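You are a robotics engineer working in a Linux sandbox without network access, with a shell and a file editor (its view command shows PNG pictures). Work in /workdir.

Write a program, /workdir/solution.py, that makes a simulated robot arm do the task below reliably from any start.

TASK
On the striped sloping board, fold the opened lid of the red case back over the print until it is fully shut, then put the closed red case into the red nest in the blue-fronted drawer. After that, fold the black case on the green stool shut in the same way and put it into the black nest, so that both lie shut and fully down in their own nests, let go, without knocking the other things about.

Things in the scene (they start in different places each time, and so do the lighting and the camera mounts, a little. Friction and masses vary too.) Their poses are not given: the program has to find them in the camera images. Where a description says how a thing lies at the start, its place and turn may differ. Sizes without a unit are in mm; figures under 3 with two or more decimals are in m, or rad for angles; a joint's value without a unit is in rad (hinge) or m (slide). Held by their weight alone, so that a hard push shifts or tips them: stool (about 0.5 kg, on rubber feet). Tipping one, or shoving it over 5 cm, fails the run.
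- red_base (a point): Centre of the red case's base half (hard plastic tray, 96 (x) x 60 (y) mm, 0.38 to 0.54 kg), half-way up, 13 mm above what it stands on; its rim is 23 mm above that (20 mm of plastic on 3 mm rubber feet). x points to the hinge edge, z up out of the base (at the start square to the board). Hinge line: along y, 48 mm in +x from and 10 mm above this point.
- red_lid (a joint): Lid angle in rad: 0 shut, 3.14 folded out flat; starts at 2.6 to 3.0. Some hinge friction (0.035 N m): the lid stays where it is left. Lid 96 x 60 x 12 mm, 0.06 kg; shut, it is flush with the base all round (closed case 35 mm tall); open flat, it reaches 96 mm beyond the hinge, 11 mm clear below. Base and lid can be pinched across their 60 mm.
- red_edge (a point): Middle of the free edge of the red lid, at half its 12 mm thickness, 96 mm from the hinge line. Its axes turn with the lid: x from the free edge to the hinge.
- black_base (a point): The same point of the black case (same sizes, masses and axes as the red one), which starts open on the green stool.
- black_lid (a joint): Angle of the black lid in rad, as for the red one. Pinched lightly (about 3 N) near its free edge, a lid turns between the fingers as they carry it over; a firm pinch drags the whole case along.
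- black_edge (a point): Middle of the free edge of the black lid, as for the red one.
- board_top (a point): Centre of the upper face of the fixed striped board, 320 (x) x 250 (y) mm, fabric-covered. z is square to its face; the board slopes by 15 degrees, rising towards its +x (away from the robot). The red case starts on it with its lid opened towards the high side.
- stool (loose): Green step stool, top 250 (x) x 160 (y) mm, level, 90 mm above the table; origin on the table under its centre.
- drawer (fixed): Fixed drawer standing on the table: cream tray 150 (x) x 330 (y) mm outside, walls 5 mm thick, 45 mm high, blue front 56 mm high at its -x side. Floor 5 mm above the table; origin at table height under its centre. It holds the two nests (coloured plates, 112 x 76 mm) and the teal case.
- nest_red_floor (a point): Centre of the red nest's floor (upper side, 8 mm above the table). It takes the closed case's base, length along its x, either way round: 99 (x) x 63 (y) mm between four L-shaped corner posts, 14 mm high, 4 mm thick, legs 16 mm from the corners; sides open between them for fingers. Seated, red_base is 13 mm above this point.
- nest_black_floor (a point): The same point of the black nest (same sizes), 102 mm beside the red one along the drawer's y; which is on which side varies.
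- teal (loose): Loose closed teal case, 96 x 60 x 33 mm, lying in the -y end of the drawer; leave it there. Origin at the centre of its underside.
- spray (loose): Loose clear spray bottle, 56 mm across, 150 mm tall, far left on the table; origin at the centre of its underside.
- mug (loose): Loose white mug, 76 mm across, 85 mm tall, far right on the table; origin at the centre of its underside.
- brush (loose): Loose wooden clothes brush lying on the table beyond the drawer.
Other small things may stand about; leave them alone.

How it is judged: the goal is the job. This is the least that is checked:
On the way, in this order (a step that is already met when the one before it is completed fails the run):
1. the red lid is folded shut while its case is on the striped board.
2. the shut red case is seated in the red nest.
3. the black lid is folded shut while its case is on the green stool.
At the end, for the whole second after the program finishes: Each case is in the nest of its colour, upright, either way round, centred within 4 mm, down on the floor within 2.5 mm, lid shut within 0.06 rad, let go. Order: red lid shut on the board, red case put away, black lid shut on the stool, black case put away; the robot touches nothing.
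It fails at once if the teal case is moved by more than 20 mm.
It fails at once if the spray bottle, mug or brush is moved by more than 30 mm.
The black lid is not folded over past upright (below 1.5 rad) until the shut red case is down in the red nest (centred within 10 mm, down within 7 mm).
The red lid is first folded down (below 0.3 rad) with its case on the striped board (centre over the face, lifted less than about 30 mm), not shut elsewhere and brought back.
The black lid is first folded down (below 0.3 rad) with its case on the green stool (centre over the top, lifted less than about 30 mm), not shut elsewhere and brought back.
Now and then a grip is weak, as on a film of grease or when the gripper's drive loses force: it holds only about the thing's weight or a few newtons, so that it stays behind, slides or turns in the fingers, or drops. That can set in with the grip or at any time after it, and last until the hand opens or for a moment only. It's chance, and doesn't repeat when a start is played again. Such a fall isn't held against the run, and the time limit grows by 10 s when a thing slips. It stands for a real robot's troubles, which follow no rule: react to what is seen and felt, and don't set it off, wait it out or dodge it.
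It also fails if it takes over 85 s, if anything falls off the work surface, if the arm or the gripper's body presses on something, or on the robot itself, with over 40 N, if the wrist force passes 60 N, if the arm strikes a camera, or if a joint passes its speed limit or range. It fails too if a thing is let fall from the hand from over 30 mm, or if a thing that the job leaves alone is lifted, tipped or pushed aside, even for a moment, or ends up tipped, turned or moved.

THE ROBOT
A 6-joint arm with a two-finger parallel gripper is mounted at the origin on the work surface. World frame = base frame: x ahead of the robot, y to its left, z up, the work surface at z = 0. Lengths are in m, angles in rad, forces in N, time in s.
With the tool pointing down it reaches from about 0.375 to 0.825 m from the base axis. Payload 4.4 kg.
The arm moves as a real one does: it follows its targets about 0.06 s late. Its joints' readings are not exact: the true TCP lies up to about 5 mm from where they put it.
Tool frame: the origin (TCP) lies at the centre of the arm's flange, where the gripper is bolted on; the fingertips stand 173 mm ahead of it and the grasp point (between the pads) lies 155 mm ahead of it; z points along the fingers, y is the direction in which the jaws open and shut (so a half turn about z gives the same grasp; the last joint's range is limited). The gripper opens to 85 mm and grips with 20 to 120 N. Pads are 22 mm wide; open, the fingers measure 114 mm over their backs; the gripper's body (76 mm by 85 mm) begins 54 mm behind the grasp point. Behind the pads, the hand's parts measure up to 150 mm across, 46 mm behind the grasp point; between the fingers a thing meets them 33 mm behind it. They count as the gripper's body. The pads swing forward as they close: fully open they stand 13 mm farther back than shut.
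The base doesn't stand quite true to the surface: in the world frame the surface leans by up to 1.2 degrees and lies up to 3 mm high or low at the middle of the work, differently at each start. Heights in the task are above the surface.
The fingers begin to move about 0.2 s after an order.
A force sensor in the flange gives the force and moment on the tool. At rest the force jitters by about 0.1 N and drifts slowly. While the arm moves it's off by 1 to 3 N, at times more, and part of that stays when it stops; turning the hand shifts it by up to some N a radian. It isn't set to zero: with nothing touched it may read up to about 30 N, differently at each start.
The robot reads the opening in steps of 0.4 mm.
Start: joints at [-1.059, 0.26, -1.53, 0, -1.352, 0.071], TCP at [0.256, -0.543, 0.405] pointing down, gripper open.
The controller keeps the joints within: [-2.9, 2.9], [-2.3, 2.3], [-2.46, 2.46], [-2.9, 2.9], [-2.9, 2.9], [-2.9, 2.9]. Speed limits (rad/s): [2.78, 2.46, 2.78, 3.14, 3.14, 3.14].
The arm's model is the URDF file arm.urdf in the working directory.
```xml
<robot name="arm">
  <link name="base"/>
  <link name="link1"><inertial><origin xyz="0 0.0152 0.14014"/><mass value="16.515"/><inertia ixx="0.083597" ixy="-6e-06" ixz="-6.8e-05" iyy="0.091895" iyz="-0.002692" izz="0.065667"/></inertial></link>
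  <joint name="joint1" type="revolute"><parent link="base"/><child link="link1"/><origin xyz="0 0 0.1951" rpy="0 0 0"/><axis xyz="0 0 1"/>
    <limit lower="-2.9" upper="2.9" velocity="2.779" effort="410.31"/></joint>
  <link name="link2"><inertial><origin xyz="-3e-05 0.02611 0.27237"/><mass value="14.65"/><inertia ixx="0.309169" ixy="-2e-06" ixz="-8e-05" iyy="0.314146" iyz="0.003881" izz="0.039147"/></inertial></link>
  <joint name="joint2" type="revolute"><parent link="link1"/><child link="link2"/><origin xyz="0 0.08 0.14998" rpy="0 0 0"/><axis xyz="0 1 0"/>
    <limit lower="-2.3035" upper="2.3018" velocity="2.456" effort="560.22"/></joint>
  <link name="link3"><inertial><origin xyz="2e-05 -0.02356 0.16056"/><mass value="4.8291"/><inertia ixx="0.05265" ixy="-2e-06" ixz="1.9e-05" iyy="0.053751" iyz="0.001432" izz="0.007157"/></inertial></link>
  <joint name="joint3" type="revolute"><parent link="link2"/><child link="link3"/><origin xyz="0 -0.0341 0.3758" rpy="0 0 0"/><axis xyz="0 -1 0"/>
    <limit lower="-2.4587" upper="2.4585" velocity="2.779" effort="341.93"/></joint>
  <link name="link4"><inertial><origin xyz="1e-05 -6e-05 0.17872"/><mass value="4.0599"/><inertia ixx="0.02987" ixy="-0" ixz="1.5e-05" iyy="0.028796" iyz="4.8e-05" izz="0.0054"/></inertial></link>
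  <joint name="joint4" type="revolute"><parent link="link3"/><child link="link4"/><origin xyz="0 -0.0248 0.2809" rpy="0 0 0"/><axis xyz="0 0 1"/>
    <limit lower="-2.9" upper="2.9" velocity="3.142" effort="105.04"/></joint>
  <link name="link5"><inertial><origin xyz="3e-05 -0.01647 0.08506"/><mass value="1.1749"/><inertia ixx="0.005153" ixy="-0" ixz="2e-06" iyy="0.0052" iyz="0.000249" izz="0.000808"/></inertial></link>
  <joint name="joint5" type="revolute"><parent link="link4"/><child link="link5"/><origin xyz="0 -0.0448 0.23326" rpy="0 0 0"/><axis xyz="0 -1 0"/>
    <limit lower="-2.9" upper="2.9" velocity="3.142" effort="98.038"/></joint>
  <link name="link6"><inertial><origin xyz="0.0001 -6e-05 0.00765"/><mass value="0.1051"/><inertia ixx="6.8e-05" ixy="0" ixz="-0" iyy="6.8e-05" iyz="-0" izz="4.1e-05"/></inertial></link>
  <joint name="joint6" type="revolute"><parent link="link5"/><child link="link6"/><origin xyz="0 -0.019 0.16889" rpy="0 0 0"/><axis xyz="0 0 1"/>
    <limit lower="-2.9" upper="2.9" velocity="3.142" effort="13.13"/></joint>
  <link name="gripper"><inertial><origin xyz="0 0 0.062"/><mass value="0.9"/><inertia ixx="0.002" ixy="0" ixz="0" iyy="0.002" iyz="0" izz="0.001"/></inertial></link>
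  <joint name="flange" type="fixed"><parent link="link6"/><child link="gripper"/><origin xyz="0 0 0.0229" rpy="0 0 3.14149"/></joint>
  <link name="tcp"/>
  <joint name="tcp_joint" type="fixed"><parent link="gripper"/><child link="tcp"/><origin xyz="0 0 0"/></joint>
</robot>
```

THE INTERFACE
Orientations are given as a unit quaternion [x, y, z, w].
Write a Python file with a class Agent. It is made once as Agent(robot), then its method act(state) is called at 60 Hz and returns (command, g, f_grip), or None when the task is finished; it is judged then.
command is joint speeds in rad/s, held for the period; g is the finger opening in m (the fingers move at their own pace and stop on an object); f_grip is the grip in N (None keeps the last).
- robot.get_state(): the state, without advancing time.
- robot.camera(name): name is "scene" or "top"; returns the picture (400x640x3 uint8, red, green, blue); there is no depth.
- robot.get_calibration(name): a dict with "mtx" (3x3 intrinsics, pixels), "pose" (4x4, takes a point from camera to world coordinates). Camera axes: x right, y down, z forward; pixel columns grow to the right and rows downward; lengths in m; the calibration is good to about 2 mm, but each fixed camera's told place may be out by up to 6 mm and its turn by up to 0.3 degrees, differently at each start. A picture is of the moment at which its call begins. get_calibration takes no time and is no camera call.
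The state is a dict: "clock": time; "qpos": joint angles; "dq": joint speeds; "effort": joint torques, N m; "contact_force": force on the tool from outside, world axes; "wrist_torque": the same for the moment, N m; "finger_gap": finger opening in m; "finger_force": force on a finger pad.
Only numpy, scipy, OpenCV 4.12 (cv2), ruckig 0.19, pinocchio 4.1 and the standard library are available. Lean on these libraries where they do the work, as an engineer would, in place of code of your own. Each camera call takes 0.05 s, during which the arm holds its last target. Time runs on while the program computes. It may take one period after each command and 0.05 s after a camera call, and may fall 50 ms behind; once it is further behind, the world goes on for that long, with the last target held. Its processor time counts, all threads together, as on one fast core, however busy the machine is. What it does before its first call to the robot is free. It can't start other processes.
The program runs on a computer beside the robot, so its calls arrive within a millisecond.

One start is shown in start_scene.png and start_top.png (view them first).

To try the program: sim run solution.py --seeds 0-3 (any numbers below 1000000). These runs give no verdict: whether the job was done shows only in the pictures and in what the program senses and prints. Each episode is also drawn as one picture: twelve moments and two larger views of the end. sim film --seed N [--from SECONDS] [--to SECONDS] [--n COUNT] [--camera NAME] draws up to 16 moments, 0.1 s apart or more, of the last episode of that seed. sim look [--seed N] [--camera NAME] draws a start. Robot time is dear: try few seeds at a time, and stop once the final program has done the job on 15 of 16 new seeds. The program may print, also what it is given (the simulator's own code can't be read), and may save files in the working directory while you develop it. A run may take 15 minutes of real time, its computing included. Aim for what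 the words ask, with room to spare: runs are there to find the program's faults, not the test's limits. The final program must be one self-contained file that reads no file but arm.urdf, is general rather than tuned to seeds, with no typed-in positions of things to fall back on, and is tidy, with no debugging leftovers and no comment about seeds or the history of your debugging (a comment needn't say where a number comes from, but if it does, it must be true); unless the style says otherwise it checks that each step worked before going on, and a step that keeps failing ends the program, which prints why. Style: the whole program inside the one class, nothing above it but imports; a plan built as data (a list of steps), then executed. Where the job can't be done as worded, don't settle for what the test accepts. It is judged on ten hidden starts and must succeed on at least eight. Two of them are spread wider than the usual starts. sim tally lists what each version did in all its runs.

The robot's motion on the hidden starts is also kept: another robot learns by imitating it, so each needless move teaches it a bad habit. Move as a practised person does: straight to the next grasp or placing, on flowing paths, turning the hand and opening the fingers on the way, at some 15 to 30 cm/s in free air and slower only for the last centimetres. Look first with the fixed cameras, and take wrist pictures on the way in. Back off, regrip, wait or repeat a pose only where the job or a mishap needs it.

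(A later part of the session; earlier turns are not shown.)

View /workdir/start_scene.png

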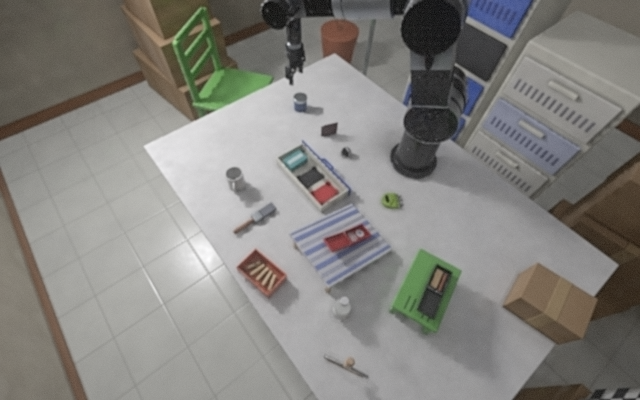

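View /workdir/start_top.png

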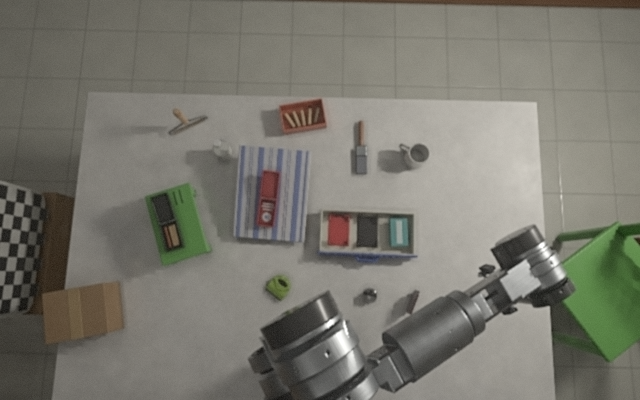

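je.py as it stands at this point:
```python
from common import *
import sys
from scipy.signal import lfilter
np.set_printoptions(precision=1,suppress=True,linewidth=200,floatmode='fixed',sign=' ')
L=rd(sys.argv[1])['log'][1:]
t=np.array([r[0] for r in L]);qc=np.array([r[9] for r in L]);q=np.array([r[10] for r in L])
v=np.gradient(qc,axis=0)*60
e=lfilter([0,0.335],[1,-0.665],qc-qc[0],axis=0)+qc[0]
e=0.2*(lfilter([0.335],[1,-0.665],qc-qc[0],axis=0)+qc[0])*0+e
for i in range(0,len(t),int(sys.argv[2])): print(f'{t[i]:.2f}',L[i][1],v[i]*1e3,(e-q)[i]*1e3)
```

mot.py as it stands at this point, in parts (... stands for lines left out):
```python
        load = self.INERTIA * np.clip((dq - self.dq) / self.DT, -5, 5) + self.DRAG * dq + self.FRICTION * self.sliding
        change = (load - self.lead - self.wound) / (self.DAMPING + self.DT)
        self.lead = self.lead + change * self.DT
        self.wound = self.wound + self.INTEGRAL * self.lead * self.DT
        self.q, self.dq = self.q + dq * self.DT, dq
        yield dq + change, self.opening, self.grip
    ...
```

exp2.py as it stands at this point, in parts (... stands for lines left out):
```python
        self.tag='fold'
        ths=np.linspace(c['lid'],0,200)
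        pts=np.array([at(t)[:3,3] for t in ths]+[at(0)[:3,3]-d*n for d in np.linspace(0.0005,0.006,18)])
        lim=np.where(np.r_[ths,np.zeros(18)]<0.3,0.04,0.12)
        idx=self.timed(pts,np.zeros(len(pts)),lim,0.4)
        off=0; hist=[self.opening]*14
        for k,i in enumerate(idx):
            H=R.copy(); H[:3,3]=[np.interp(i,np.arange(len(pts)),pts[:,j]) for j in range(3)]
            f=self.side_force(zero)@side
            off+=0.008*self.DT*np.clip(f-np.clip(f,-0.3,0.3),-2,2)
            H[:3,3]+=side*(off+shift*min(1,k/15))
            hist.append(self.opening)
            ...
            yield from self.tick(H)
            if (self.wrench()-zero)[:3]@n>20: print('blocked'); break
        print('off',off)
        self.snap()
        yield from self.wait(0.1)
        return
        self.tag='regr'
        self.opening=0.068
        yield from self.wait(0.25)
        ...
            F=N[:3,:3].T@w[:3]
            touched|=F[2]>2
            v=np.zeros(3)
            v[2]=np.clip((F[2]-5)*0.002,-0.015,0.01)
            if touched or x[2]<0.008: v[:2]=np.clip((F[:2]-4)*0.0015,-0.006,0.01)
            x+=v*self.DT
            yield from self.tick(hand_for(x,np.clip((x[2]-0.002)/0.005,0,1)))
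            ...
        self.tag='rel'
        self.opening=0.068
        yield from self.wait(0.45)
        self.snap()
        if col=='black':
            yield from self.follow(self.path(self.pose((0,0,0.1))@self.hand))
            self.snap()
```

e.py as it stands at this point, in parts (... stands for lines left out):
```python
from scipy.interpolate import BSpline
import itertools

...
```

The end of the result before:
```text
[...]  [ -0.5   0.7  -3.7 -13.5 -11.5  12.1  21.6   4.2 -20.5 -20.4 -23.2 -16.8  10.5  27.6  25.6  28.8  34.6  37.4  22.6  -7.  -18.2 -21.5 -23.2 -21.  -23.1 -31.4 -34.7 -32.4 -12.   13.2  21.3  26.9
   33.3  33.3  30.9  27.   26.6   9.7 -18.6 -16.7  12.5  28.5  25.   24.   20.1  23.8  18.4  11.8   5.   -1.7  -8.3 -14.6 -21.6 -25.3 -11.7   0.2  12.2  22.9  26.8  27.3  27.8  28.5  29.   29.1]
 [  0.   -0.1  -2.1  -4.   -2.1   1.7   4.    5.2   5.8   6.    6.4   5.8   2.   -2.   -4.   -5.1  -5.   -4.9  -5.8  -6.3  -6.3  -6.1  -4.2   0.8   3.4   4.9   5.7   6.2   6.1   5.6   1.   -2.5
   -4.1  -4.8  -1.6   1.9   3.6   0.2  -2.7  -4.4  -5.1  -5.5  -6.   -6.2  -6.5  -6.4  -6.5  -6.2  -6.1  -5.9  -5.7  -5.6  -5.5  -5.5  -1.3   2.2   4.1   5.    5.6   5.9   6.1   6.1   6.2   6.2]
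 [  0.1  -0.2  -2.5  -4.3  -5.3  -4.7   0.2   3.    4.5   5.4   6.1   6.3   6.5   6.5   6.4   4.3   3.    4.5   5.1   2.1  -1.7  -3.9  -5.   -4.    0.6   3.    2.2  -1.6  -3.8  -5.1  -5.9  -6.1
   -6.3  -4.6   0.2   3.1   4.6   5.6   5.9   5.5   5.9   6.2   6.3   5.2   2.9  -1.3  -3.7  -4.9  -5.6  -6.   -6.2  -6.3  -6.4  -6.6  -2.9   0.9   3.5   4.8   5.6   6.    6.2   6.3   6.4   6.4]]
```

```bash
cd /workdir; python3 - <<'E'
s=open('mot.py').read()
s=s.replace("self.wound + self.INTEGRAL * self.lead * self.DT","self.wound + self.INTEGRAL * self.lead * self.DT * (abs(dq).max() < 0.3)")
open('mot.py','w').write(s)
s=open('exp2.py').read()
s=s.replace("        self.snap()\n        yield from self.wait(0.1)\n        return\n","").replace("('red',):","('red','black'):")
s=s.replace("off+=0.008*","off+=0.0*").replace("0.3,0.04,0.12","0.3,0.04,0.105")
s=s.replace("np.clip((F[2]-5)*0.002,-0.015,0.01)","np.clip((F[2]-6)*0.001,-0.01,0.005)").replace("np.clip((F[:2]-4)*0.0015,-0.006,0.01)","np.clip((F[:2]-5)*0.001,-0.005,0.005)")
open('exp2.py','w').write(s)
E
cat > mk.sh <<'E'
(echo "from scipy.interpolate import BSpline"; cat vis.py mot.py $1) > e.py
E
sh mk.sh exp2.py; sim run e.py --seeds 0-0;  python3 je.py -1 15; python3 crop.py -1
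```

View /workdir/t.png

```text
seed 0: ran (42.13 s, 0.97 s of it while the program computed)
  peaks (forces smoothed over 0.04 s; joint_speed as a share of its limit): {'wrist_N': 32.12, 'joint_speed': 0.4}
  printed:
    first -0.0028950000000000017
    off 0.0
    red held [ 0.0005 -0.003   0.0223] [0.007 0.002 0.023] -0.03950477765977949 {'top': np.float64(0.9722222222222222), 'scene': np.float64(0.72)}
    red hover [ 0.0027 -0.002   0.0218] [ 0.    -0.001  0.   ] 0.0015389159280504068 {'scene': np.float64(0.7692307692307693)}
    12.4 [ 3.   3.  21.9] [-0.2  0.2  0.1] [ 0.    0.01 -0.02]
    12.5 [ 3.   3.  21.3] [-0.1 -0.1  0.1] [-0.    0.01  0.01]
    12.6 [ 3.   3.  20.7] [ 0.4 -0.   0.1] [-0.   -0.06  0.01]
    12.7 [ 3.   3.  20.1] [ 0.  -0.2 -0.1] [-0.01  0.01 -0.  ]
    12.8 [ 3.   3.  19.5] [ 0.1 -0.   0.1] [-0.   -0.01  0.03]
    12.9 [ 3.   3.  18.9] [ 0.1 -0.2  0.1] [-0.01 -0.01  0.02]
    13.0 [ 3.   3.  18.3] [ 0.1 -0.4  0.1] [-0.01 -0.01  0.02]
    13.1 [ 3.   3.  17.7] [ 0.4 -0.3  0.2] [-0.02 -0.01  0.01]
    13.2 [ 3.   3.  17.1] [ 0.1 -0.1 -0. ] [-0.   -0.01  0.02]
    13.3 [ 3.   3.  16.5] [-0.1 -0.7 -0.2] [-0.02 -0.01  0.02]
    13.4 [ 3.   3.  15.9] [ 0.  -0.3  0.2] [0.01 0.02 0.02]
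    13.5 [ 2.6  2.6 15.8] [-0.7  0.4  6.1] [ 0.25  0.33 -0.  ]
    13.6 [ 2.1  2.3 15.8] [-0.5  3.5  6.6] [ 0.87  0.35 -0.11]
    13.7 [ 1.8  2.1 16.1] [4.1 2.2 7.3] [ 0.63 -0.35 -0.21]
    13.8 [ 1.6  1.7 15.9] [1.9 0.8 3.2] [ 0.26 -0.15 -0.1 ]
    13.9 [ 1.3  1.3 15.7] [2.1 0.7 3.5] [ 0.27 -0.16 -0.1 ]
    14.0 [ 0.8  0.9 15.4] [-0.9 -1.4  1.1] [-0.22  0.18  0.13]
    14.1 [ 0.3  0.4 14.9] [0.3 0.1 0.3] [-0.01 -0.04  0.03]
    14.2 [-0.2 -0.1 14.3] [ 0.2 -0.2  0.1] [-0.01 -0.02  0.03]
    14.3 [-0.7 -0.6 13.7] [ 0.  -0.1 -0.2] [-0.01 -0.01  0.01]
    14.4 [-1.2 -1.1 13. ] [ 0.1 -0.4 -0.3] [-0.01 -0.01  0.02]
    14.5 [-1.6 -1.6 12.5] [1.9 0.5 0.8] [ 0.15 -0.26 -0.13]
    14.6 [-1.8 -2.  12. ] [2.9 1.5 0.5] [ 0.33 -0.42 -0.22]
    14.7 [-2.  -2.3 11.5] [3.4 2.5 1.5] [ 0.52 -0.5  -0.33]
    14.8 [-2.1 -2.4 11.2] [4.4 4.9 3.7] [ 0.95 -0.49 -0.52]
    14.9 [-2.1 -2.4 11. ] [4.2 4.6 4.5] [ 0.95 -0.37 -0.53]
    15.0 [-2.2 -2.5 10.9] [4.3 4.5 5.1] [ 0.89 -0.36 -0.53]
    15.1 [-2.3 -2.5 10.8] [4.2 4.5 5.3] [ 0.87 -0.33 -0.52]
    15.2 [-2.3 -2.6 10.8] [4.3 4.3 5.4] [ 0.85 -0.33 -0.51]
    15.3 [-2.4 -2.7 10.8] [4.7 4.2 5.8] [ 0.83 -0.32 -0.5 ]
    15.4 [-2.4 -2.8 10.7] [4.5 4.6 5.7] [ 0.93 -0.35 -0.58]
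    15.5 [-2.4 -2.8 10.7] [4.4 4.7 5.9] [ 0.92 -0.35 -0.57]
    15.6 [-2.5 -2.9 10.7] [4.6 4.6 5.8] [ 0.93 -0.33 -0.58]
    15.7 [-2.5 -2.9 10.7] [4.9 4.6 5.9] [ 0.93 -0.33 -0.57]
    15.8 [-2.6 -3.  10.6] [4.8 4.6 5.8] [ 0.92 -0.34 -0.58]
    15.9 [-2.6 -3.  10.6] [4.7 4.5 5.7] [ 0.94 -0.34 -0.58]
    16.0 [-2.5 -2.7 10.7] [6.7 8.8 6.5] [ 1.65 -0.67 -0.86]
    16.1 [-2.3 -2.4 10.7] [6.7 8.5 6.5] [ 1.7  -0.68 -0.9 ]
    16.2 [-2.1 -2.  10.8] [6.5 8.7 6.6] [ 1.69 -0.68 -0.87]
    16.3 [-2.  -1.6 10.8] [6.5 8.9 6.4] [ 1.7  -0.67 -0.88]
    16.4 [-1.8 -1.2 10.9] [6.6 8.8 6.8] [ 1.7  -0.69 -0.87]
    16.5 [-1.6 -0.9 11. ] [6.8 8.6 6.6] [ 1.68 -0.68 -0.87]
    16.6 [-1.5 -0.5 11. ] [6.7 8.8 6.7] [ 1.68 -0.66 -0.89]
    16.7 [-1.3 -0.1 11.1] [6.6 8.9 6.4] [ 1.67 -0.66 -0.88]
    16.8 [-1.1  0.2 11.1] [6.6 7.9 6.3] [ 1.53 -0.71 -0.79]
    16.9 [-1.   0.5 11.2] [6.8 7.9 6.2] [ 1.55 -0.69 -0.79]
    17.0 [-0.8  0.8 11.2] [7.2 7.4 6.9] [ 1.43 -0.71 -0.73]
    17.1 [-0.4  0.8 11.6] [18.5  3.6 15.3] [ 1.   -2.18 -0.82]
    17.2 [ 0.1  0.6 12.1] [26.8  2.2 20.8] [ 0.98 -3.25 -1.07]
    17.3 [ 0.6  0.3 12.6] [27.   2.4 20.7] [ 0.97 -3.29 -1.07]
    17.4 [ 1.1  0.  13.1] [22.3  3.1 18.2] [ 1.12 -2.56 -1.08]
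    17.5 [ 1.6  0.  13.5] [10.   5.6  8.8] [ 1.3  -1.08 -1.04]
    17.6 [ 1.9  0.1 13.6] [5.3 4.7 6.4] [ 1.19 -0.45 -0.84]
    17.7 [ 1.8 -0.3 13.4] [ 4.6 -1.   2.5] [-0.08 -0.67 -0.16]
    17.8 [ 1.9 -0.3 13. ] [6.4 7.2 2.3] [ 1.46 -0.99 -0.83]
    17.9 [ 2.1 -0.1 12.6] [6.3 7.2 2.2] [ 1.47 -0.99 -0.8 ]
    18.0 [ 2.1 -0.2 12.4] [1.5 2.4 3. ] [ 0.51 -0.04 -0.33]
    18.1 [ 1.9 -0.4 12.2] [3.8 2.6 4. ] [ 0.55 -0.31 -0.34]
    18.2 [ 1.8 -0.6 12. ] [5.2 2.2 5. ] [ 0.53 -0.51 -0.37]
    18.3 [ 2.2 -0.7 11.9] [10.   5.  -1.5] [ 0.95 -1.9  -0.72]
    18.4 [ 1.9 -0.5 11.2] [-2.9 10.6  4.1] [ 1.94  0.97 -0.99]
    18.5 [ 1.4 -0.5 10.9] [-0.   0.2 -0.1] [ 0.12  0.03 -0.05]
    18.6 [ 0.9 -1.  10.3] [ 0.  -0.5  0.2] [ 0.01  0.03 -0.01]
    18.7 [ 0.4 -1.4  9.7] [-0.4  2.1  1.7] [ 0.36  0.19 -0.17]
    18.8 [-0.1 -1.7  9.2] [0.6 1.5 0.9] [ 0.24 -0.06 -0.1 ]
    18.9 [-0.5 -2.1  8.7] [0.7 0.2 0.4] [ 0.1  -0.01 -0.06]
    19.0 [-0.9 -2.5  8.2] [2.9 4.4 2.9] [ 0.86 -0.23 -0.39]
    first 0.0017339999999999994
    off 0.0
    black held [0.0073 0.0034 0.0238] [ 0.005  0.002 -0.002] -0.054689729554770486 {'top': np.float64(1.0), 'scene': np.float64(0.9615384615384616)}
    black hover [ 0.0028 -0.0007  0.0239] [-0.    -0.002 -0.   ] -0.0002020201345639396 {'scene': np.float64(0.5)}
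    32.65 [ 3.   3.  21.9] [ 0.1 -0.2 -0.1] [ 0.   -0.01  0.01]
    32.75 [ 3.   3.  21.3] [-0.1 -0.2 -0.1] [-0.01  0.01  0.02]
    32.85 [ 3.   3.  20.7] [-0.  -0.   0.2] [-0.01 -0.01  0.  ]
    32.95 [ 3.   3.  20.1] [-0.3 -0.1  0.3] [0.01 0.02 0.  ]
    33.05 [ 3.   3.  19.5] [-0.2  0.2  0.1] [0.02 0.01 0.01]
    33.15 [ 3.  3. 19.] [ 0.3  0.5 -0.1] [0.02 0.   0.01]
    33.25 [ 3.   3.  18.4] [0.2 0.2 0.3] [ 0.   -0.   -0.01]
    33.35 [ 3.   3.  17.8] [0.2 0.3 0.1] [-0.   -0.03 -0.  ]
    33.45 [ 3.   3.  17.2] [0.2 0.1 0.4] [0.02 0.02 0.  ]
    33.55 [ 3.   3.  16.6] [-0.1  0.2  0.1] [ 0.   -0.   -0.01]
    33.65 [ 3.  3. 16.] [ 0.1  0.4 -0.1] [ 0.    0.01 -0.01]
    33.75 [ 3.   3.  15.4] [-0.   0.5 -0. ] [ 0.01  0.01 -0.  ]
    33.85 [ 3.   3.  14.8] [0.5 0.3 0. ] [ 0.01 -0.02  0.  ]
    33.95 [ 3.   3.  14.3] [-0.2  0.   0.2] [-0.    0.02  0.  ]
    34.05 [ 3.   3.  13.7] [-0.3  0.1  0.2] [-0.  0. -0.]
    34.15 [ 3.   3.  13.1] [-0.1  0.   0.1] [-0.01  0.   -0.  ]
    34.25 [ 3.   3.  12.5] [ 0.1 -0.2  0.2] [-0.04  0.02  0.  ]
    34.35 [ 3.  3. 12.] [ 0.1 -0.3  0.2] [-0.11  0.02  0.03]
    34.45 [ 3.   3.  11.4] [ 0.  -0.4  0.6] [-0.11  0.04  0.02]
    34.55 [ 3.   3.  10.9] [-0.2 -0.5  0.7] [-0.1   0.03  0.01]
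    34.65 [ 3.   3.  10.4] [-0.1 -0.2  0.6] [-0.07  0.03  0.02]
    34.75 [ 2.8  2.8 10.1] [ 1.4 -0.7  7.9] [ 0.14 -0.28 -0.04]
    34.85 [ 2.6  2.3 10.5] [ 4.1 -1.5 11.9] [ 0.11 -0.77 -0.13]
    34.95 [ 2.6  1.8 11. ] [ 4.4 -1.2 11.6] [ 0.15 -0.81 -0.19]
    35.05 [ 2.5  1.3 11.5] [ 5.3  0.7 11.4] [ 0.52 -1.04 -0.23]
    35.15 [ 2.6  1.  12. ] [ 5.8  3.1 10.9] [ 0.95 -1.06 -0.25]
    35.25 [ 2.7  0.9 12.5] [ 5.8  3.2 11.2] [ 0.97 -1.06 -0.24]
    35.35 [ 2.7  0.7 13. ] [ 5.5  3.1 11. ] [ 0.98 -1.08 -0.25]
    35.45 [ 2.8  0.5 13.5] [ 6.   3.  11.2] [ 0.99 -1.1  -0.24]
    35.55 [ 2.9  0.3 14. ] [ 5.8  2.9 11.1] [ 0.97 -1.11 -0.27]
    35.65 [ 3.   0.1 14.5] [ 5.8  2.9 11.1] [ 0.98 -1.11 -0.28]
    35.75 [ 3.1 -0.1 15. ] [ 6.   3.  11.4] [ 0.99 -1.11 -0.29]
    35.85 [ 3.1 -0.3 15.5] [ 5.9  3.2 11.1] [ 1.   -1.12 -0.28]
    35.95 [ 3.3 -0.7 16. ] [6.3 1.  9.8] [ 0.52 -1.25 -0.22]
    36.05 [ 3.4 -1.  16.3] [ 6.8  2.7 12.2] [ 0.91 -1.33 -0.21]
    36.15 [ 3.7 -1.1 16.8] [ 8.6  3.9 20.3] [ 1.53 -1.62 -0.32]
    36.25 [ 3.9 -1.3 17.3] [5.6 2.2 9.5] [ 0.74 -1.1  -0.19]
    36.35 [ 4.  -1.6 17.6] [5.7 1.7 7.4] [ 0.53 -1.11 -0.17]
    36.45 [ 4.  -1.8 17.5] [4.4 3.9 5. ] [ 0.91 -0.87 -0.19]
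    36.55 [ 4.  -1.9 17.3] [5.1 4.5 4.4] [ 1.   -0.93 -0.22]
    36.65 [ 3.9 -1.9 17.2] [4.7 4.5 4.7] [ 0.92 -0.89 -0.2 ]
    36.75 [ 3.9 -2.  17. ] [4.6 4.7 4.4] [ 0.92 -0.9  -0.21]
    36.85 [ 3.8 -2.  16.9] [4.6 4.6 4.5] [ 0.93 -0.9  -0.2 ]
    36.95 [ 3.8 -2.1 16.7] [4.6 4.7 4.1] [ 0.94 -0.91 -0.21]
    37.05 [ 3.8 -2.1 16.6] [4.7 4.4 4.2] [ 0.92 -0.89 -0.21]
    37.15 [ 3.8 -2.2 16.4] [4.7 4.4 4.3] [ 0.94 -0.91 -0.21]
    37.25 [ 3.7 -2.3 16.3] [4.6 4.6 4.6] [ 0.97 -0.92 -0.2 ]
    37.35 [ 3.7 -2.3 16.1] [4.5 4.5 4.4] [ 0.94 -0.89 -0.21]
    37.45 [ 3.6 -2.4 16. ] [4.7 4.4 4.6] [ 0.95 -0.9  -0.21]
    37.55 [ 3.6 -2.4 15.8] [4.7 4.4 4.6] [ 0.94 -0.9  -0.2 ]
    37.65 [ 3.6 -2.5 15.7] [4.9 4.3 4.6] [ 0.95 -0.9  -0.2 ]
    37.75 [ 3.6 -2.5 15.5] [4.5 4.5 4.5] [ 0.95 -0.89 -0.21]
    37.85 [ 3.5 -2.6 15.3] [4.8 4.4 4.6] [ 0.92 -0.91 -0.2 ]
    37.95 [ 3.5 -2.7 15.2] [4.7 4.2 4.4] [ 0.91 -0.92 -0.21]
    38.05 [ 3.5 -2.7 15. ] [4.9 4.4 4.3] [ 0.91 -0.93 -0.21]
    38.15 [ 3.4 -2.8 14.9] [4.6 4.3 4.6] [ 0.92 -0.92 -0.21]
    38.25 [ 3.4 -2.9 14.8] [4.7 4.3 4.6] [ 0.94 -0.9  -0.24]
    38.35 [ 3.4 -2.9 14.6] [5.1 4.4 4.3] [ 0.94 -0.91 -0.22]
    38.45 [ 3.3 -3.  14.4] [2.7 2.9 2.8] [ 0.62 -0.49 -0.12]
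    38.55 [ 2.9 -3.4 13.9] [0.3 1.  1.2] [ 0.11 -0.01 -0.04]
    38.65 [ 2.4 -3.8 13.5] [-0.3  1.8  1.5] [ 0.29  0.06 -0.08]
    38.75 [ 1.9 -4.1 12.9] [0.  0.9 0.2] [0.07 0.02 0.01]
    38.85 [ 1.5 -4.2 12.2] [-1.   7.6 -1.4] [ 1.45  0.15 -0.28]
    38.95 [ 1.  -4.  11.5] [-1.   7.6 -1.8] [ 1.44  0.16 -0.28]
    39.05 [ 0.5 -3.7 10.7] [-0.9  7.5 -1.7] [ 1.45  0.16 -0.25]
    39.15 [-0.  -3.4 10. ] [-1.1  8.2 -1.5] [ 1.52  0.23 -0.31]
    39.25 [-0.5 -3.1  9.2] [-1.4  8.2 -1.6] [ 1.49  0.22 -0.3 ]
seed 0 drawn, picture: /workdir/pics/film_30_0.png
1 run
1.08 app [ 6.7 -8.0 -9.5  0.0  1.5  6.7] [-0.0 -0.0  0.0  0.0  0.0 -0.0]
1.33 app [ 196.9 -223.2 -262.7    0.2   39.6  196.9] [ 1.0  1.0 -1.3  0.0  0.1  0.2]
1.58 app [ 438.6 -399.0 -450.0    0.5   51.1  438.5] [ 0.1  1.9  0.3  0.1  0.2  0.7]
1.83 app [ 499.5 -332.2 -360.5   -4.3   29.6  246.9] [-0.2  2.4 -0.2  0.1  0.3  0.4]
2.08 app [ 556.4 -249.1 -269.4  -11.6   22.4  -73.1] [-0.1  2.4 -0.2 -1.0  0.2 -0.1]
2.33 app [ 597.1 -147.4 -174.6  -15.9   29.0 -255.6] [-0.1  2.7 -0.2 -0.4  0.3 -0.9]
2.58 app [ 612.3  -30.3  -77.2  -17.1   47.7 -310.4] [-0.1  2.9 -0.2 -0.4  0.3 -1.0]
2.83 app [ 597.0   94.3   19.8  -15.4   73.6 -242.1] [-0.1  4.6 -0.3 -0.4  0.4 -0.9]
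3.08 app [553.1 217.2 110.8 -11.0 102.7 -49.1] [-0.1  3.9  1.7 -0.4  0.4 -0.5]
3.33 app [485.9 332.8 184.1  -4.0 141.7 274.2] [-0.2  4.0  1.0 -0.4  0.5  0.5]
3.58 app [355.7 407.4 171.7  -0.5 229.3 360.0] [-0.3  4.1  0.7 -0.4  0.6  0.5]
3.83 app [ 64.3 154.2  -2.0  -1.1 155.0  67.6] [-0.1  1.0 -0.6  0.3 -0.1 -0.2]
4.08 app [  1.5  56.7 -28.7  -0.9  85.4   3.4] [ 0.1 -0.1 -2.9  0.6 -0.2 -0.2]
4.33 pinch [ 0.0  0.0  0.0  0.0  0.0  0.0] [-0.0  0.4 -0.4  0.5 -0.2 -0.1]
4.58 pinch [ 0.0  0.0  0.0  0.0  0.0  0.0] [-0.0  0.4 -0.4  0.5 -0.1 -0.1]
4.83 fold [-15.9 -57.4 -14.7   0.4 -42.5 -16.8] [-1.2 -0.7 -0.9  0.5 -0.9 -0.8]
5.08 fold [  29.1 -248.4 -100.4    1.5 -148.5   25.8] [ 0.8  0.1 -0.4  0.6 -0.4  0.7]
5.33 fold [  42.4 -282.9 -180.6    1.1 -103.0   40.1] [ 0.1  1.6 -0.9 -0.8 -0.3 -0.0]
5.58 fold [  53.2 -291.7 -242.8    0.7  -49.9   52.1] [-0.0  0.0 -0.5 -0.6 -0.0  0.1]
5.83 fold [  59.9 -270.0 -280.5    0.2    9.4   59.9] [ 0.0  0.9 -0.6 -0.5  0.1  0.1]
6.08 fold [  59.8 -213.6 -288.6   -0.3   73.9   61.2] [-0.1  1.1 -0.7 -0.4  0.6  0.1]
6.33 fold [  50.6 -121.1 -263.2   -0.9  141.2   53.5] [ 0.1  0.7 -0.3 -0.5  0.8 -0.1]
6.58 fold [  31.7    1.8 -203.0   -1.8  204.2   36.1] [ 0.0  0.8 -0.3  1.7  0.7 -0.1]
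6.83 fold [  4.9  72.1 -71.5  -1.6 143.4   8.2] [-0.0  1.6  0.1  1.2  0.5 -0.1]
7.08 fold [ -1.2  67.6 -30.1  -1.2  97.7   1.1] [-0.1  1.7  1.1  0.9  0.3 -0.1]
7.33 fold [ -5.3  85.0 -13.9  -1.3  99.0  -2.9] [-0.7  2.8  1.0  0.6  0.4 -0.3]
7.58 fold [-6.3 66.4  2.3 -0.9 64.1 -4.6] [-2.4  2.9  0.8  0.3  0.2 -1.4]
7.83 regr [ 0.0  0.0  0.0  0.0  0.0  0.0] [-3.0  1.6  1.0  0.2 -0.6 -1.9]
8.08 regr [-26.1  80.1  93.8   0.0 -13.2 -26.3] [-3.4  0.4  2.0  0.1 -1.2 -1.0]
8.33 regr [-46.6 154.1 188.1   0.2 -33.2 -47.3] [-1.1 -0.3  0.6  0.1  0.2 -0.5]
8.58 grip [ 0.0  0.0  0.0  0.0  0.0  0.0] [-0.1 -1.9 -0.5  0.2  0.3 -0.1]
8.83 grip [ 0.0  0.0  0.0  0.0  0.0  0.0] [-0.1 -1.8 -0.9  0.2  1.0  0.3]
9.18 carry [   4.0 -107.0   -1.1    1.5 -106.0    1.3] [ 0.0 -2.1 -0.9  0.2 -0.6  0.4]
9.43 carry [-263.0 -118.9  155.9    1.7 -270.1 -268.6] [-1.3  4.5  2.2 -1.1 -0.4 -0.5]
9.68 carry [-583.2  466.4  598.7   38.7 -319.4 -638.8] [-0.2  5.6  0.4  0.0 -0.3 -1.1]
9.93 carry [-468.1  725.3  827.5  -12.6 -438.4 -526.2] [-0.2  2.6  0.1 -0.0 -0.8 -0.9]
10.18 carry [-353.2  779.1  934.1  -72.1 -482.2 -395.7] [-0.1  2.8  0.0 -1.2 -1.1 -0.7]
10.43 carry [-280.4  694.4  905.0  -86.4 -373.8 -302.4] [-0.0  2.4  0.0 -1.3 -1.0 -0.5]
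10.68 carry [-113.3  260.0  363.2  -28.1  -96.9 -113.3] [ 0.7  0.4 -0.3 -1.0 -0.7 -0.2]
10.93 hover [ 0.0  0.0  0.0  0.0  0.0  0.0] [ 0.2  1.5  0.7 -0.2 -0.1  0.1]
11.28 down [ -0.6  46.7 -48.3   6.1  97.2   3.1] [-0.1 -1.2 -2.1 -0.3  1.9  0.2]
11.53 down [ -82.4  142.6 -164.4  169.9  375.9 -133.9] [-0.3 -0.3 -1.1  1.2  0.7 -0.1]
11.78 down [-24.2  78.1 -44.7  52.7 141.1 -46.4] [ 0.7 -0.6  0.1  0.3 -0.1  0.2]
12.03 down [ -4.5  68.0 -22.2  14.1  94.7 -11.0] [-0.0  0.8 -0.8  0.1 -0.1  0.1]
12.28 ins [ 0.0  0.0  0.0  0.0  0.0  0.0] [-0.0  0.1 -0.3  0.1 -0.2  0.0]
12.53 ins [ 0.1  7.6 -1.5  0.0  9.0  0.1] [-0.0  0.9 -0.5  0.1  0.8  0.0]
12.78 ins [ 0.1  7.5 -1.4  0.0  8.8  0.1] [ 0.0  0.4 -0.8  0.1 -0.1  0.0]
13.03 ins [ 0.1  7.5 -1.3  0.0  8.9  0.1] [ 0.0  0.3 -1.2  0.1 -0.0  0.0]
13.28 ins [ 0.1  7.9 -1.3  0.0  9.2  0.1] [ 0.1  0.7  0.3  0.1  0.0  0.0]
13.53 ins [ -7.9  -8.4 -12.3  -1.9   3.9  -7.2] [-0.5  0.2 -0.8 -0.0  0.5 -0.5]
13.78 ins [-6.9 -0.2 -6.6 -1.6  6.4 -6.3] [-0.2 -0.1 -0.8 -0.4 -0.1 -0.4]
14.03 ins [ -8.7  -1.1 -12.5  -2.1  11.4  -8.0] [ 0.2  0.2 -0.1 -0.7 -0.4  0.2]
14.28 ins [ -8.7   0.7 -12.6  -2.1  13.3  -8.0] [ 0.1  0.3 -0.4  0.1 -0.2  0.2]
14.53 ins [-6.4  4.2 -4.5 -1.5  8.7 -5.9] [-0.1  0.6 -0.6 -0.4 -0.4 -0.5]
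14.78 ins [-0.3  2.1 -1.9 -0.1  4.0 -0.3] [-0.4  1.8 -0.8 -0.8 -0.1 -0.5]
15.03 ins [-1.1 -0.2 -1.4 -0.3  1.2 -1.0] [-0.6  2.1 -1.0 -0.9  0.1 -0.7]
15.28 ins [-1.3  0.4  0.1 -0.3  0.3 -1.2] [-0.9  2.1 -1.1 -0.9  0.0 -1.0]
15.53 ins [-0.9 -0.4 -1.0 -0.2  0.7 -0.8] [-1.1  2.1 -1.2 -1.0  0.2 -0.6]
15.78 ins [-0.8 -0.1 -0.4 -0.2  0.3 -0.7] [-1.4  2.0 -1.4 -1.0  0.3 -0.8]
16.03 ins [ 5.7 -0.2  1.3  1.4 -1.5  5.2] [-0.9  2.0 -1.5 -1.1  0.3 -0.7]
16.28 ins [ 5.6 -0.3  0.9  1.3 -1.3  5.1] [ 0.5  2.0 -1.2 -0.8 -0.0  0.6]
16.53 ins [ 5.7 -0.9  0.6  1.4 -1.5  5.2] [ 1.9  1.9 -0.9 -0.4 -0.4  1.8]
16.78 ins [ 4.6  0.7  1.9  1.1 -1.3  4.2] [ 3.4  1.8 -0.6 -0.1 -0.8  2.5]
17.03 ins [ 3.5  5.1 14.6  0.8 -9.5  3.2] [ 4.6  1.6 -0.1  0.3 -1.2  2.9]
17.28 ins [ -1.6   7.4  22.4  -0.4 -15.1  -1.4] [ 4.7  0.4  4.3  0.3 -5.3  2.0]
17.53 ins [ 2.7  3.9 10.1  0.6 -6.2  2.4] [ 4.6  2.0  8.8  0.2 -8.6  1.9]
17.78 ins [ 3.4  6.0  1.3  0.8  4.7  3.1] [ 3.5  3.3 10.4  1.0 -8.9  0.6]
18.03 ins [-4.1 -1.1 -6.2 -1.0  5.1 -3.7] [ 3.5  3.7 10.1  1.3 -7.8  1.0]
18.28 ins [  2.6  17.4  16.7   0.6   0.7   2.4] [ 2.6  2.4  8.1  1.5 -5.0  0.7]
18.53 ins [ -8.5   0.7 -12.2  -2.0  12.9  -7.7] [ 1.6 -0.3  0.0  1.6  1.9  1.0]
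18.78 ins [ -6.7  -0.3 -12.1  -1.6  11.8  -6.1] [-0.2 -0.4 -1.0  1.2  0.8  0.3]
19.03 ins [ 3.6 -3.2 -6.6  0.9  3.4  3.3] [-1.2 -0.4 -0.6  0.6  0.3 -0.3]
19.28 rel [ 0.0  0.0  0.0  0.0  0.0  0.0] [-1.1 -0.5 -1.1  0.8  0.6 -0.0]
19.63 app [ 0.0 -5.2  0.6  0.0 -5.8 -0.0] [-1.1  1.0 -1.1  0.8  0.6 -0.0]
19.88 app [   0.0 -189.8   36.1    0.1 -225.9   -0.3] [-0.3 -0.2  0.9  0.9 -1.0 -0.1]
20.13 app [   0.0 -289.7  154.5    0.1 -444.1   -0.6] [ 0.3  0.8  0.5  0.9 -1.2  0.7]
20.38 app [   1.6 -128.7  138.5   -2.4 -266.2  -23.0] [ 0.3  2.6 -0.5  0.9 -0.7  0.5]
20.63 app [ 256.7 -456.0 -378.9    8.9  -59.4 -179.1] [ 4.9 -1.8 -3.7  0.4 -0.3  0.1]
20.88 app [ 419.4 -514.9 -542.1  -27.6   84.6 -674.5] [ 4.7  0.1 -2.6 -1.6  1.8 -0.9]
21.13 app [  495.1  -481.8  -509.4   -45.2   135.0 -1005.9] [ 4.6 -0.1 -3.4 -1.5  1.3 -1.5]
21.38 app [  545.3  -443.7  -449.3   -32.7   163.3 -1172.4] [ 4.6 -0.1 -3.2 -1.4  1.3 -1.7]
21.63 app [  566.9  -375.5  -358.7     0.4   170.1 -1182.8] [ 4.6  0.3 -3.2 -1.4  1.4 -1.8]
21.88 app [  567.2  -261.8  -241.8    33.8   161.4 -1028.7] [ 4.6  0.7 -3.2  0.0  1.4 -1.5]
22.13 app [ 558.1 -105.3 -115.7   45.7  153.5 -693.7] [ 4.6  1.1 -3.2 -0.3  1.3 -0.9]
22.38 app [ 543.4   76.8    7.2   27.9  151.8 -172.0] [ 4.7  1.9 -3.2 -0.3  1.4  0.0]
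22.63 app [504.8 276.4 113.8  -2.5 164.2 496.7] [ 4.6  2.8 -1.2 -0.4  1.4  1.7]
22.88 app [318.5 348.6  32.6  -1.8 316.2 318.9] [ 4.3  1.9 -2.6 -0.8  1.6  1.3]
23.13 app [ 39.4 119.3 -46.5  -0.2 165.7  39.4] [ 3.6 -0.2 -3.6 -1.2 -0.3 -0.0]
23.38 app [  0.8  36.6 -24.1   0.0  60.7   0.8] [ 0.5  0.3 -0.3  0.3 -0.1 -0.0]
23.63 pinch [ 0.0  0.0  0.0  0.0  0.0  0.0] [-0.0  0.5 -0.8  0.3 -0.1  0.0]
23.88 pinch [ 0.0  0.0  0.0  0.0  0.0  0.0] [-0.0  0.5 -0.8  0.2 -0.0 -0.0]
24.13 fold [-27.2 -46.0   9.5   0.2 -55.5 -27.2] [-0.7 -1.0 -0.5  0.2 -1.3 -0.6]
24.38 fold [-129.3  -58.7  104.6    0.7 -163.3 -129.5] [-0.3  1.1  1.2  0.4 -0.2 -0.4]
24.63 fold [-171.1   -3.8  105.4    1.0 -109.3 -171.3] [-0.2  1.1 -0.6  0.5  0.2 -0.4]
24.88 fold [-190.8   49.9   93.9    1.1  -44.1 -191.1] [-0.0  1.9 -0.4 -0.5  0.3 -0.1]
25.13 fold [-186.6   96.1   71.7    1.1   24.1 -187.1] [ 0.0  0.1 -0.7 -0.2  0.3  0.1]
25.38 fold [-160.8  129.7   41.5    1.0   88.0 -161.3] [ 0.3  1.2 -1.5  0.1  3.4  0.2]
25.63 fold [-118.0  148.0    6.6    0.8  141.2 -118.6] [ 0.9  1.7 -2.2  0.3  5.3  0.0]
25.88 fold [-41.5  89.7 -15.3   0.3 105.0 -41.8] [ 1.6  0.7 -3.7  0.6  6.1  0.4]
26.13 fold [-17.2  56.1 -15.3   0.2  71.4 -17.4] [ 2.4 -0.9 -7.2  0.6  7.1  0.6]
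26.38 fold [ -8.6  54.2 -20.0   0.1  74.1  -8.8] [  2.4  -1.2 -11.4   0.7   7.5   0.6]
26.63 fold [  0.4  30.8 -15.0   0.0  45.8   0.3] [  2.3  -0.0 -13.1   0.8   6.8   0.9]
26.88 regr [ 0.0  0.0  0.0  0.0  0.0  0.0] [  2.3  -0.2 -13.5   0.9   6.6   0.9]
27.13 regr [ 78.3 -42.8 -56.0  -0.5  13.4  78.4] [ 3.2 -1.7 -9.3  0.6  3.7  1.8]
27.38 regr [101.1 -48.9 -63.6  -0.6  14.9 101.4] [ 0.1 -0.2 -1.1  0.4  1.6  0.3]
27.63 grip [ 0.0  0.0  0.0  0.0  0.0  0.0] [ 0.2  1.7 -1.7  0.3  0.6 -0.0]
27.88 grip [ 0.0  0.0  0.0  0.0  0.0  0.0] [ 0.1  1.8 -1.7  0.5 -1.4  0.2]
28.23 carry [  -5.0  -75.7   32.5   -0.1 -108.2   -4.8] [ 0.0  0.7 -1.0  0.4 -2.9  0.1]
28.48 carry [-154.3 -268.2   10.3    0.7 -278.7 -154.1] [-0.6 -3.4  2.5  0.3 -1.9 -0.2]
28.73 carry [-454.7 -304.5 -134.8    1.6 -172.5 -189.0] [ 0.8  2.1 -2.0 -0.9 -0.7 -0.1]
28.98 carry [-517.6 -163.5 -102.7   -0.5  -68.6  436.4] [ 1.2  2.7 -0.3 -1.9 -0.3  1.3]
29.23 carry [-545.0  -37.3  -26.0   -1.2  -22.9  894.8] [ 1.1  2.1 -0.5 -2.1 -0.2  2.1]
29.48 carry [-550.3   77.6   67.4    0.1   -3.5 1172.8] [ 1.1  3.8  1.7 -2.3 -0.1  2.7]
29.73 carry [-535.1  182.6  161.2    2.5    8.0 1269.4] [ 1.1  3.4  0.8 -2.2  0.3  2.9]
29.98 carry [-502.2  274.1  250.7    4.2   12.5 1182.2] [ 1.1  3.3  1.0 -1.4  0.9  2.7]
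30.23 carry [-457.0  350.6  336.4    3.7    6.7  906.0] [ 1.1  3.4  0.9 -2.0  0.9  2.2]
30.48 carry [-406.1  415.0  421.4    0.8  -10.8  435.3] [ 1.1  3.4  0.9 -2.0  0.6  1.3]
30.73 carry [-318.0  421.0  454.4   -3.6  -35.0 -201.8] [ 1.3  3.2  0.7 -2.2 -0.2 -0.5]
30.98 carry [-84.9 130.1 146.0  -1.2 -16.2 -84.4] [ 1.9  1.5  0.5 -2.9 -0.2  0.2]
31.23 hover [ 0.0  0.0  0.0  0.0  0.0  0.0] [ 0.3  1.1  0.1 -0.7  0.1  0.2]
31.58 down [-16.4 113.6 -54.7  37.4 173.5 -30.2] [-0.0 -0.8 -3.2  0.4  1.3 -0.3]
31.83 down [-104.9  235.8  -49.0  233.5  304.5 -212.5] [ 0.0  0.2 -0.2  0.4  0.3 -0.3]
32.08 down [-19.0  84.0  -5.9  46.7  91.6 -46.3] [ 0.6 -1.4 -0.1 -0.3 -0.3  0.1]
32.33 down [ -2.0  69.7  -2.3   9.6  72.1 -11.9] [-0.0  1.4 -0.8 -0.1 -0.1  0.1]
32.58 ins [ 0.0  0.0  0.0  0.0  0.0  0.0] [-0.0 -0.0 -0.3  0.0 -0.1  0.0]
32.83 ins [ 0.1  7.5 -1.6  0.4  9.1 -0.8] [ 0.0  1.2 -0.6  0.1 -0.2 -0.1]
33.08 ins [ 0.1  7.5 -1.5  0.4  9.0 -0.8] [ 0.0  0.3 -1.0  0.2 -0.1 -0.2]
33.33 ins [ 0.1  7.4 -1.5  0.4  8.8 -0.8] [ 0.0  0.3 -1.1  0.3 -0.1  0.2]
33.58 ins [ 0.1  7.8 -1.5  0.4  9.3 -0.9] [ 0.0  0.6  0.2  0.4 -0.0 -0.0]
33.83 ins [ 0.1  7.7 -1.4  0.4  9.1 -0.8] [ 0.0  0.4 -0.2 -0.2 -0.0 -0.3]
34.08 ins [ 0.1  7.8 -1.4  0.4  9.2 -0.8] [ 0.1  0.5 -0.5 -0.7 -0.0  0.2]
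34.33 ins [ 0.1  7.7 -1.3  0.4  9.1 -0.8] [ 0.1  0.5 -0.9 -0.5 -0.0  0.0]
34.58 ins [ 0.0  7.2 -1.2  0.4  8.3 -0.8] [ 0.1  0.5 -1.2 -0.4 -0.0 -0.2]
34.83 ins [ -7.3  -2.7   7.0  -0.5 -10.2  -6.3] [-0.7  0.4 -0.8 -0.4 -0.7 -0.3]
35.08 ins [ -2.2  -1.7   8.5  -0.5 -10.3  -1.2] [-2.1 -0.1  1.1 -0.6 -3.2 -0.6]
35.33 ins [-2.1 -2.9  6.6 -0.5 -9.6 -1.2] [-2.7 -0.7  2.9 -0.7 -5.6 -0.6]
35.58 ins [-2.0 -2.6  7.2 -0.5 -9.9 -1.1] [-3.2 -1.4  4.7 -0.9 -8.1 -0.7]
35.83 ins [-1.9 -2.6  7.2 -0.5 -9.9 -1.0] [ -3.7  -2.0   6.5  -1.0 -10.6  -0.7]
36.08 ins [  1.8   4.6  18.0  -0.6 -13.2   3.1] [ -3.0  -2.6   8.9  -1.1 -10.5  -0.6]
36.33 ins [-3.9  3.6  9.3 -0.3 -6.1 -3.3] [ -3.1  -3.3   9.7  -1.2 -10.4  -0.4]
36.58 ins [-1.0  1.9 -0.3  0.1  2.2 -1.2] [-2.2 -2.7 10.3 -1.3 -9.6  0.4]
36.83 ins [-0.9  2.1 -0.4  0.1  2.4 -1.1] [-2.5 -2.2 10.2 -1.3 -9.0  0.1]
37.08 ins [-1.0  1.9 -0.5  0.1  2.4 -1.2] [-2.7 -1.7 10.1 -1.2 -8.5 -0.1]
37.33 ins [-1.0  1.9 -0.5  0.1  2.4 -1.2] [-2.9 -1.2 10.0 -1.2 -7.9 -0.4]
37.58 ins [-1.1  2.1 -0.2  0.1  2.3 -1.3] [-3.2 -0.7  9.9 -1.2 -7.3 -0.7]
37.83 ins [-1.0  2.3  0.3  0.1  2.0 -1.2] [-3.4 -0.2  9.9 -1.1 -6.7 -0.4]
38.08 ins [-1.0  1.8 -0.5  0.1  2.2 -1.2] [-3.7  0.4  9.8 -1.1 -6.2 -0.7]
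38.33 ins [-0.7  2.6  0.6  0.1  2.0 -0.9] [-4.0  0.9  9.8 -1.1 -5.7 -0.4]
38.58 ins [-8.0  1.2 -8.2  0.4  8.8 -8.8] [-1.9  1.1  7.7 -0.9 -4.5 -0.1]
38.83 ins [ -0.4  -2.7 -21.1   0.9  18.2  -2.2] [-0.2 -0.2  2.0 -1.0 -1.8 -0.7]
39.08 ins [  0.6  -3.8 -22.3   0.9  18.5  -1.3] [-0.4 -0.8 -3.0 -0.8  2.5 -0.8]
39.33 rel [ 0.0  0.0  0.0  0.0  0.0  0.0] [-0.3 -1.7 -8.5 -0.5  7.1 -1.1]
39.58 rel [ 0.0  0.0  0.0  0.0  0.0  0.0] [-0.2 -1.7 -9.1 -0.4  5.6  0.6]
39.93 rel [  0.0 -23.1   3.2  -1.3 -26.2   2.6] [-0.2 -1.9 -1.4 -0.4  1.3  0.6]
40.18 rel [   0.1 -235.3   59.8  -12.6 -294.1   27.9] [-0.2 -4.6  1.1  1.7 -0.4 -0.5]
40.43 rel [   0.1 -176.1  101.7   -9.1 -277.0   24.3] [-0.1  1.8 -1.2  1.0 -0.5 -0.3]
40.68 rel [  0.0  -6.8   5.1  -0.3 -11.9   1.0] [-0.2  0.5 -1.0  0.6  0.4 -0.2]
```

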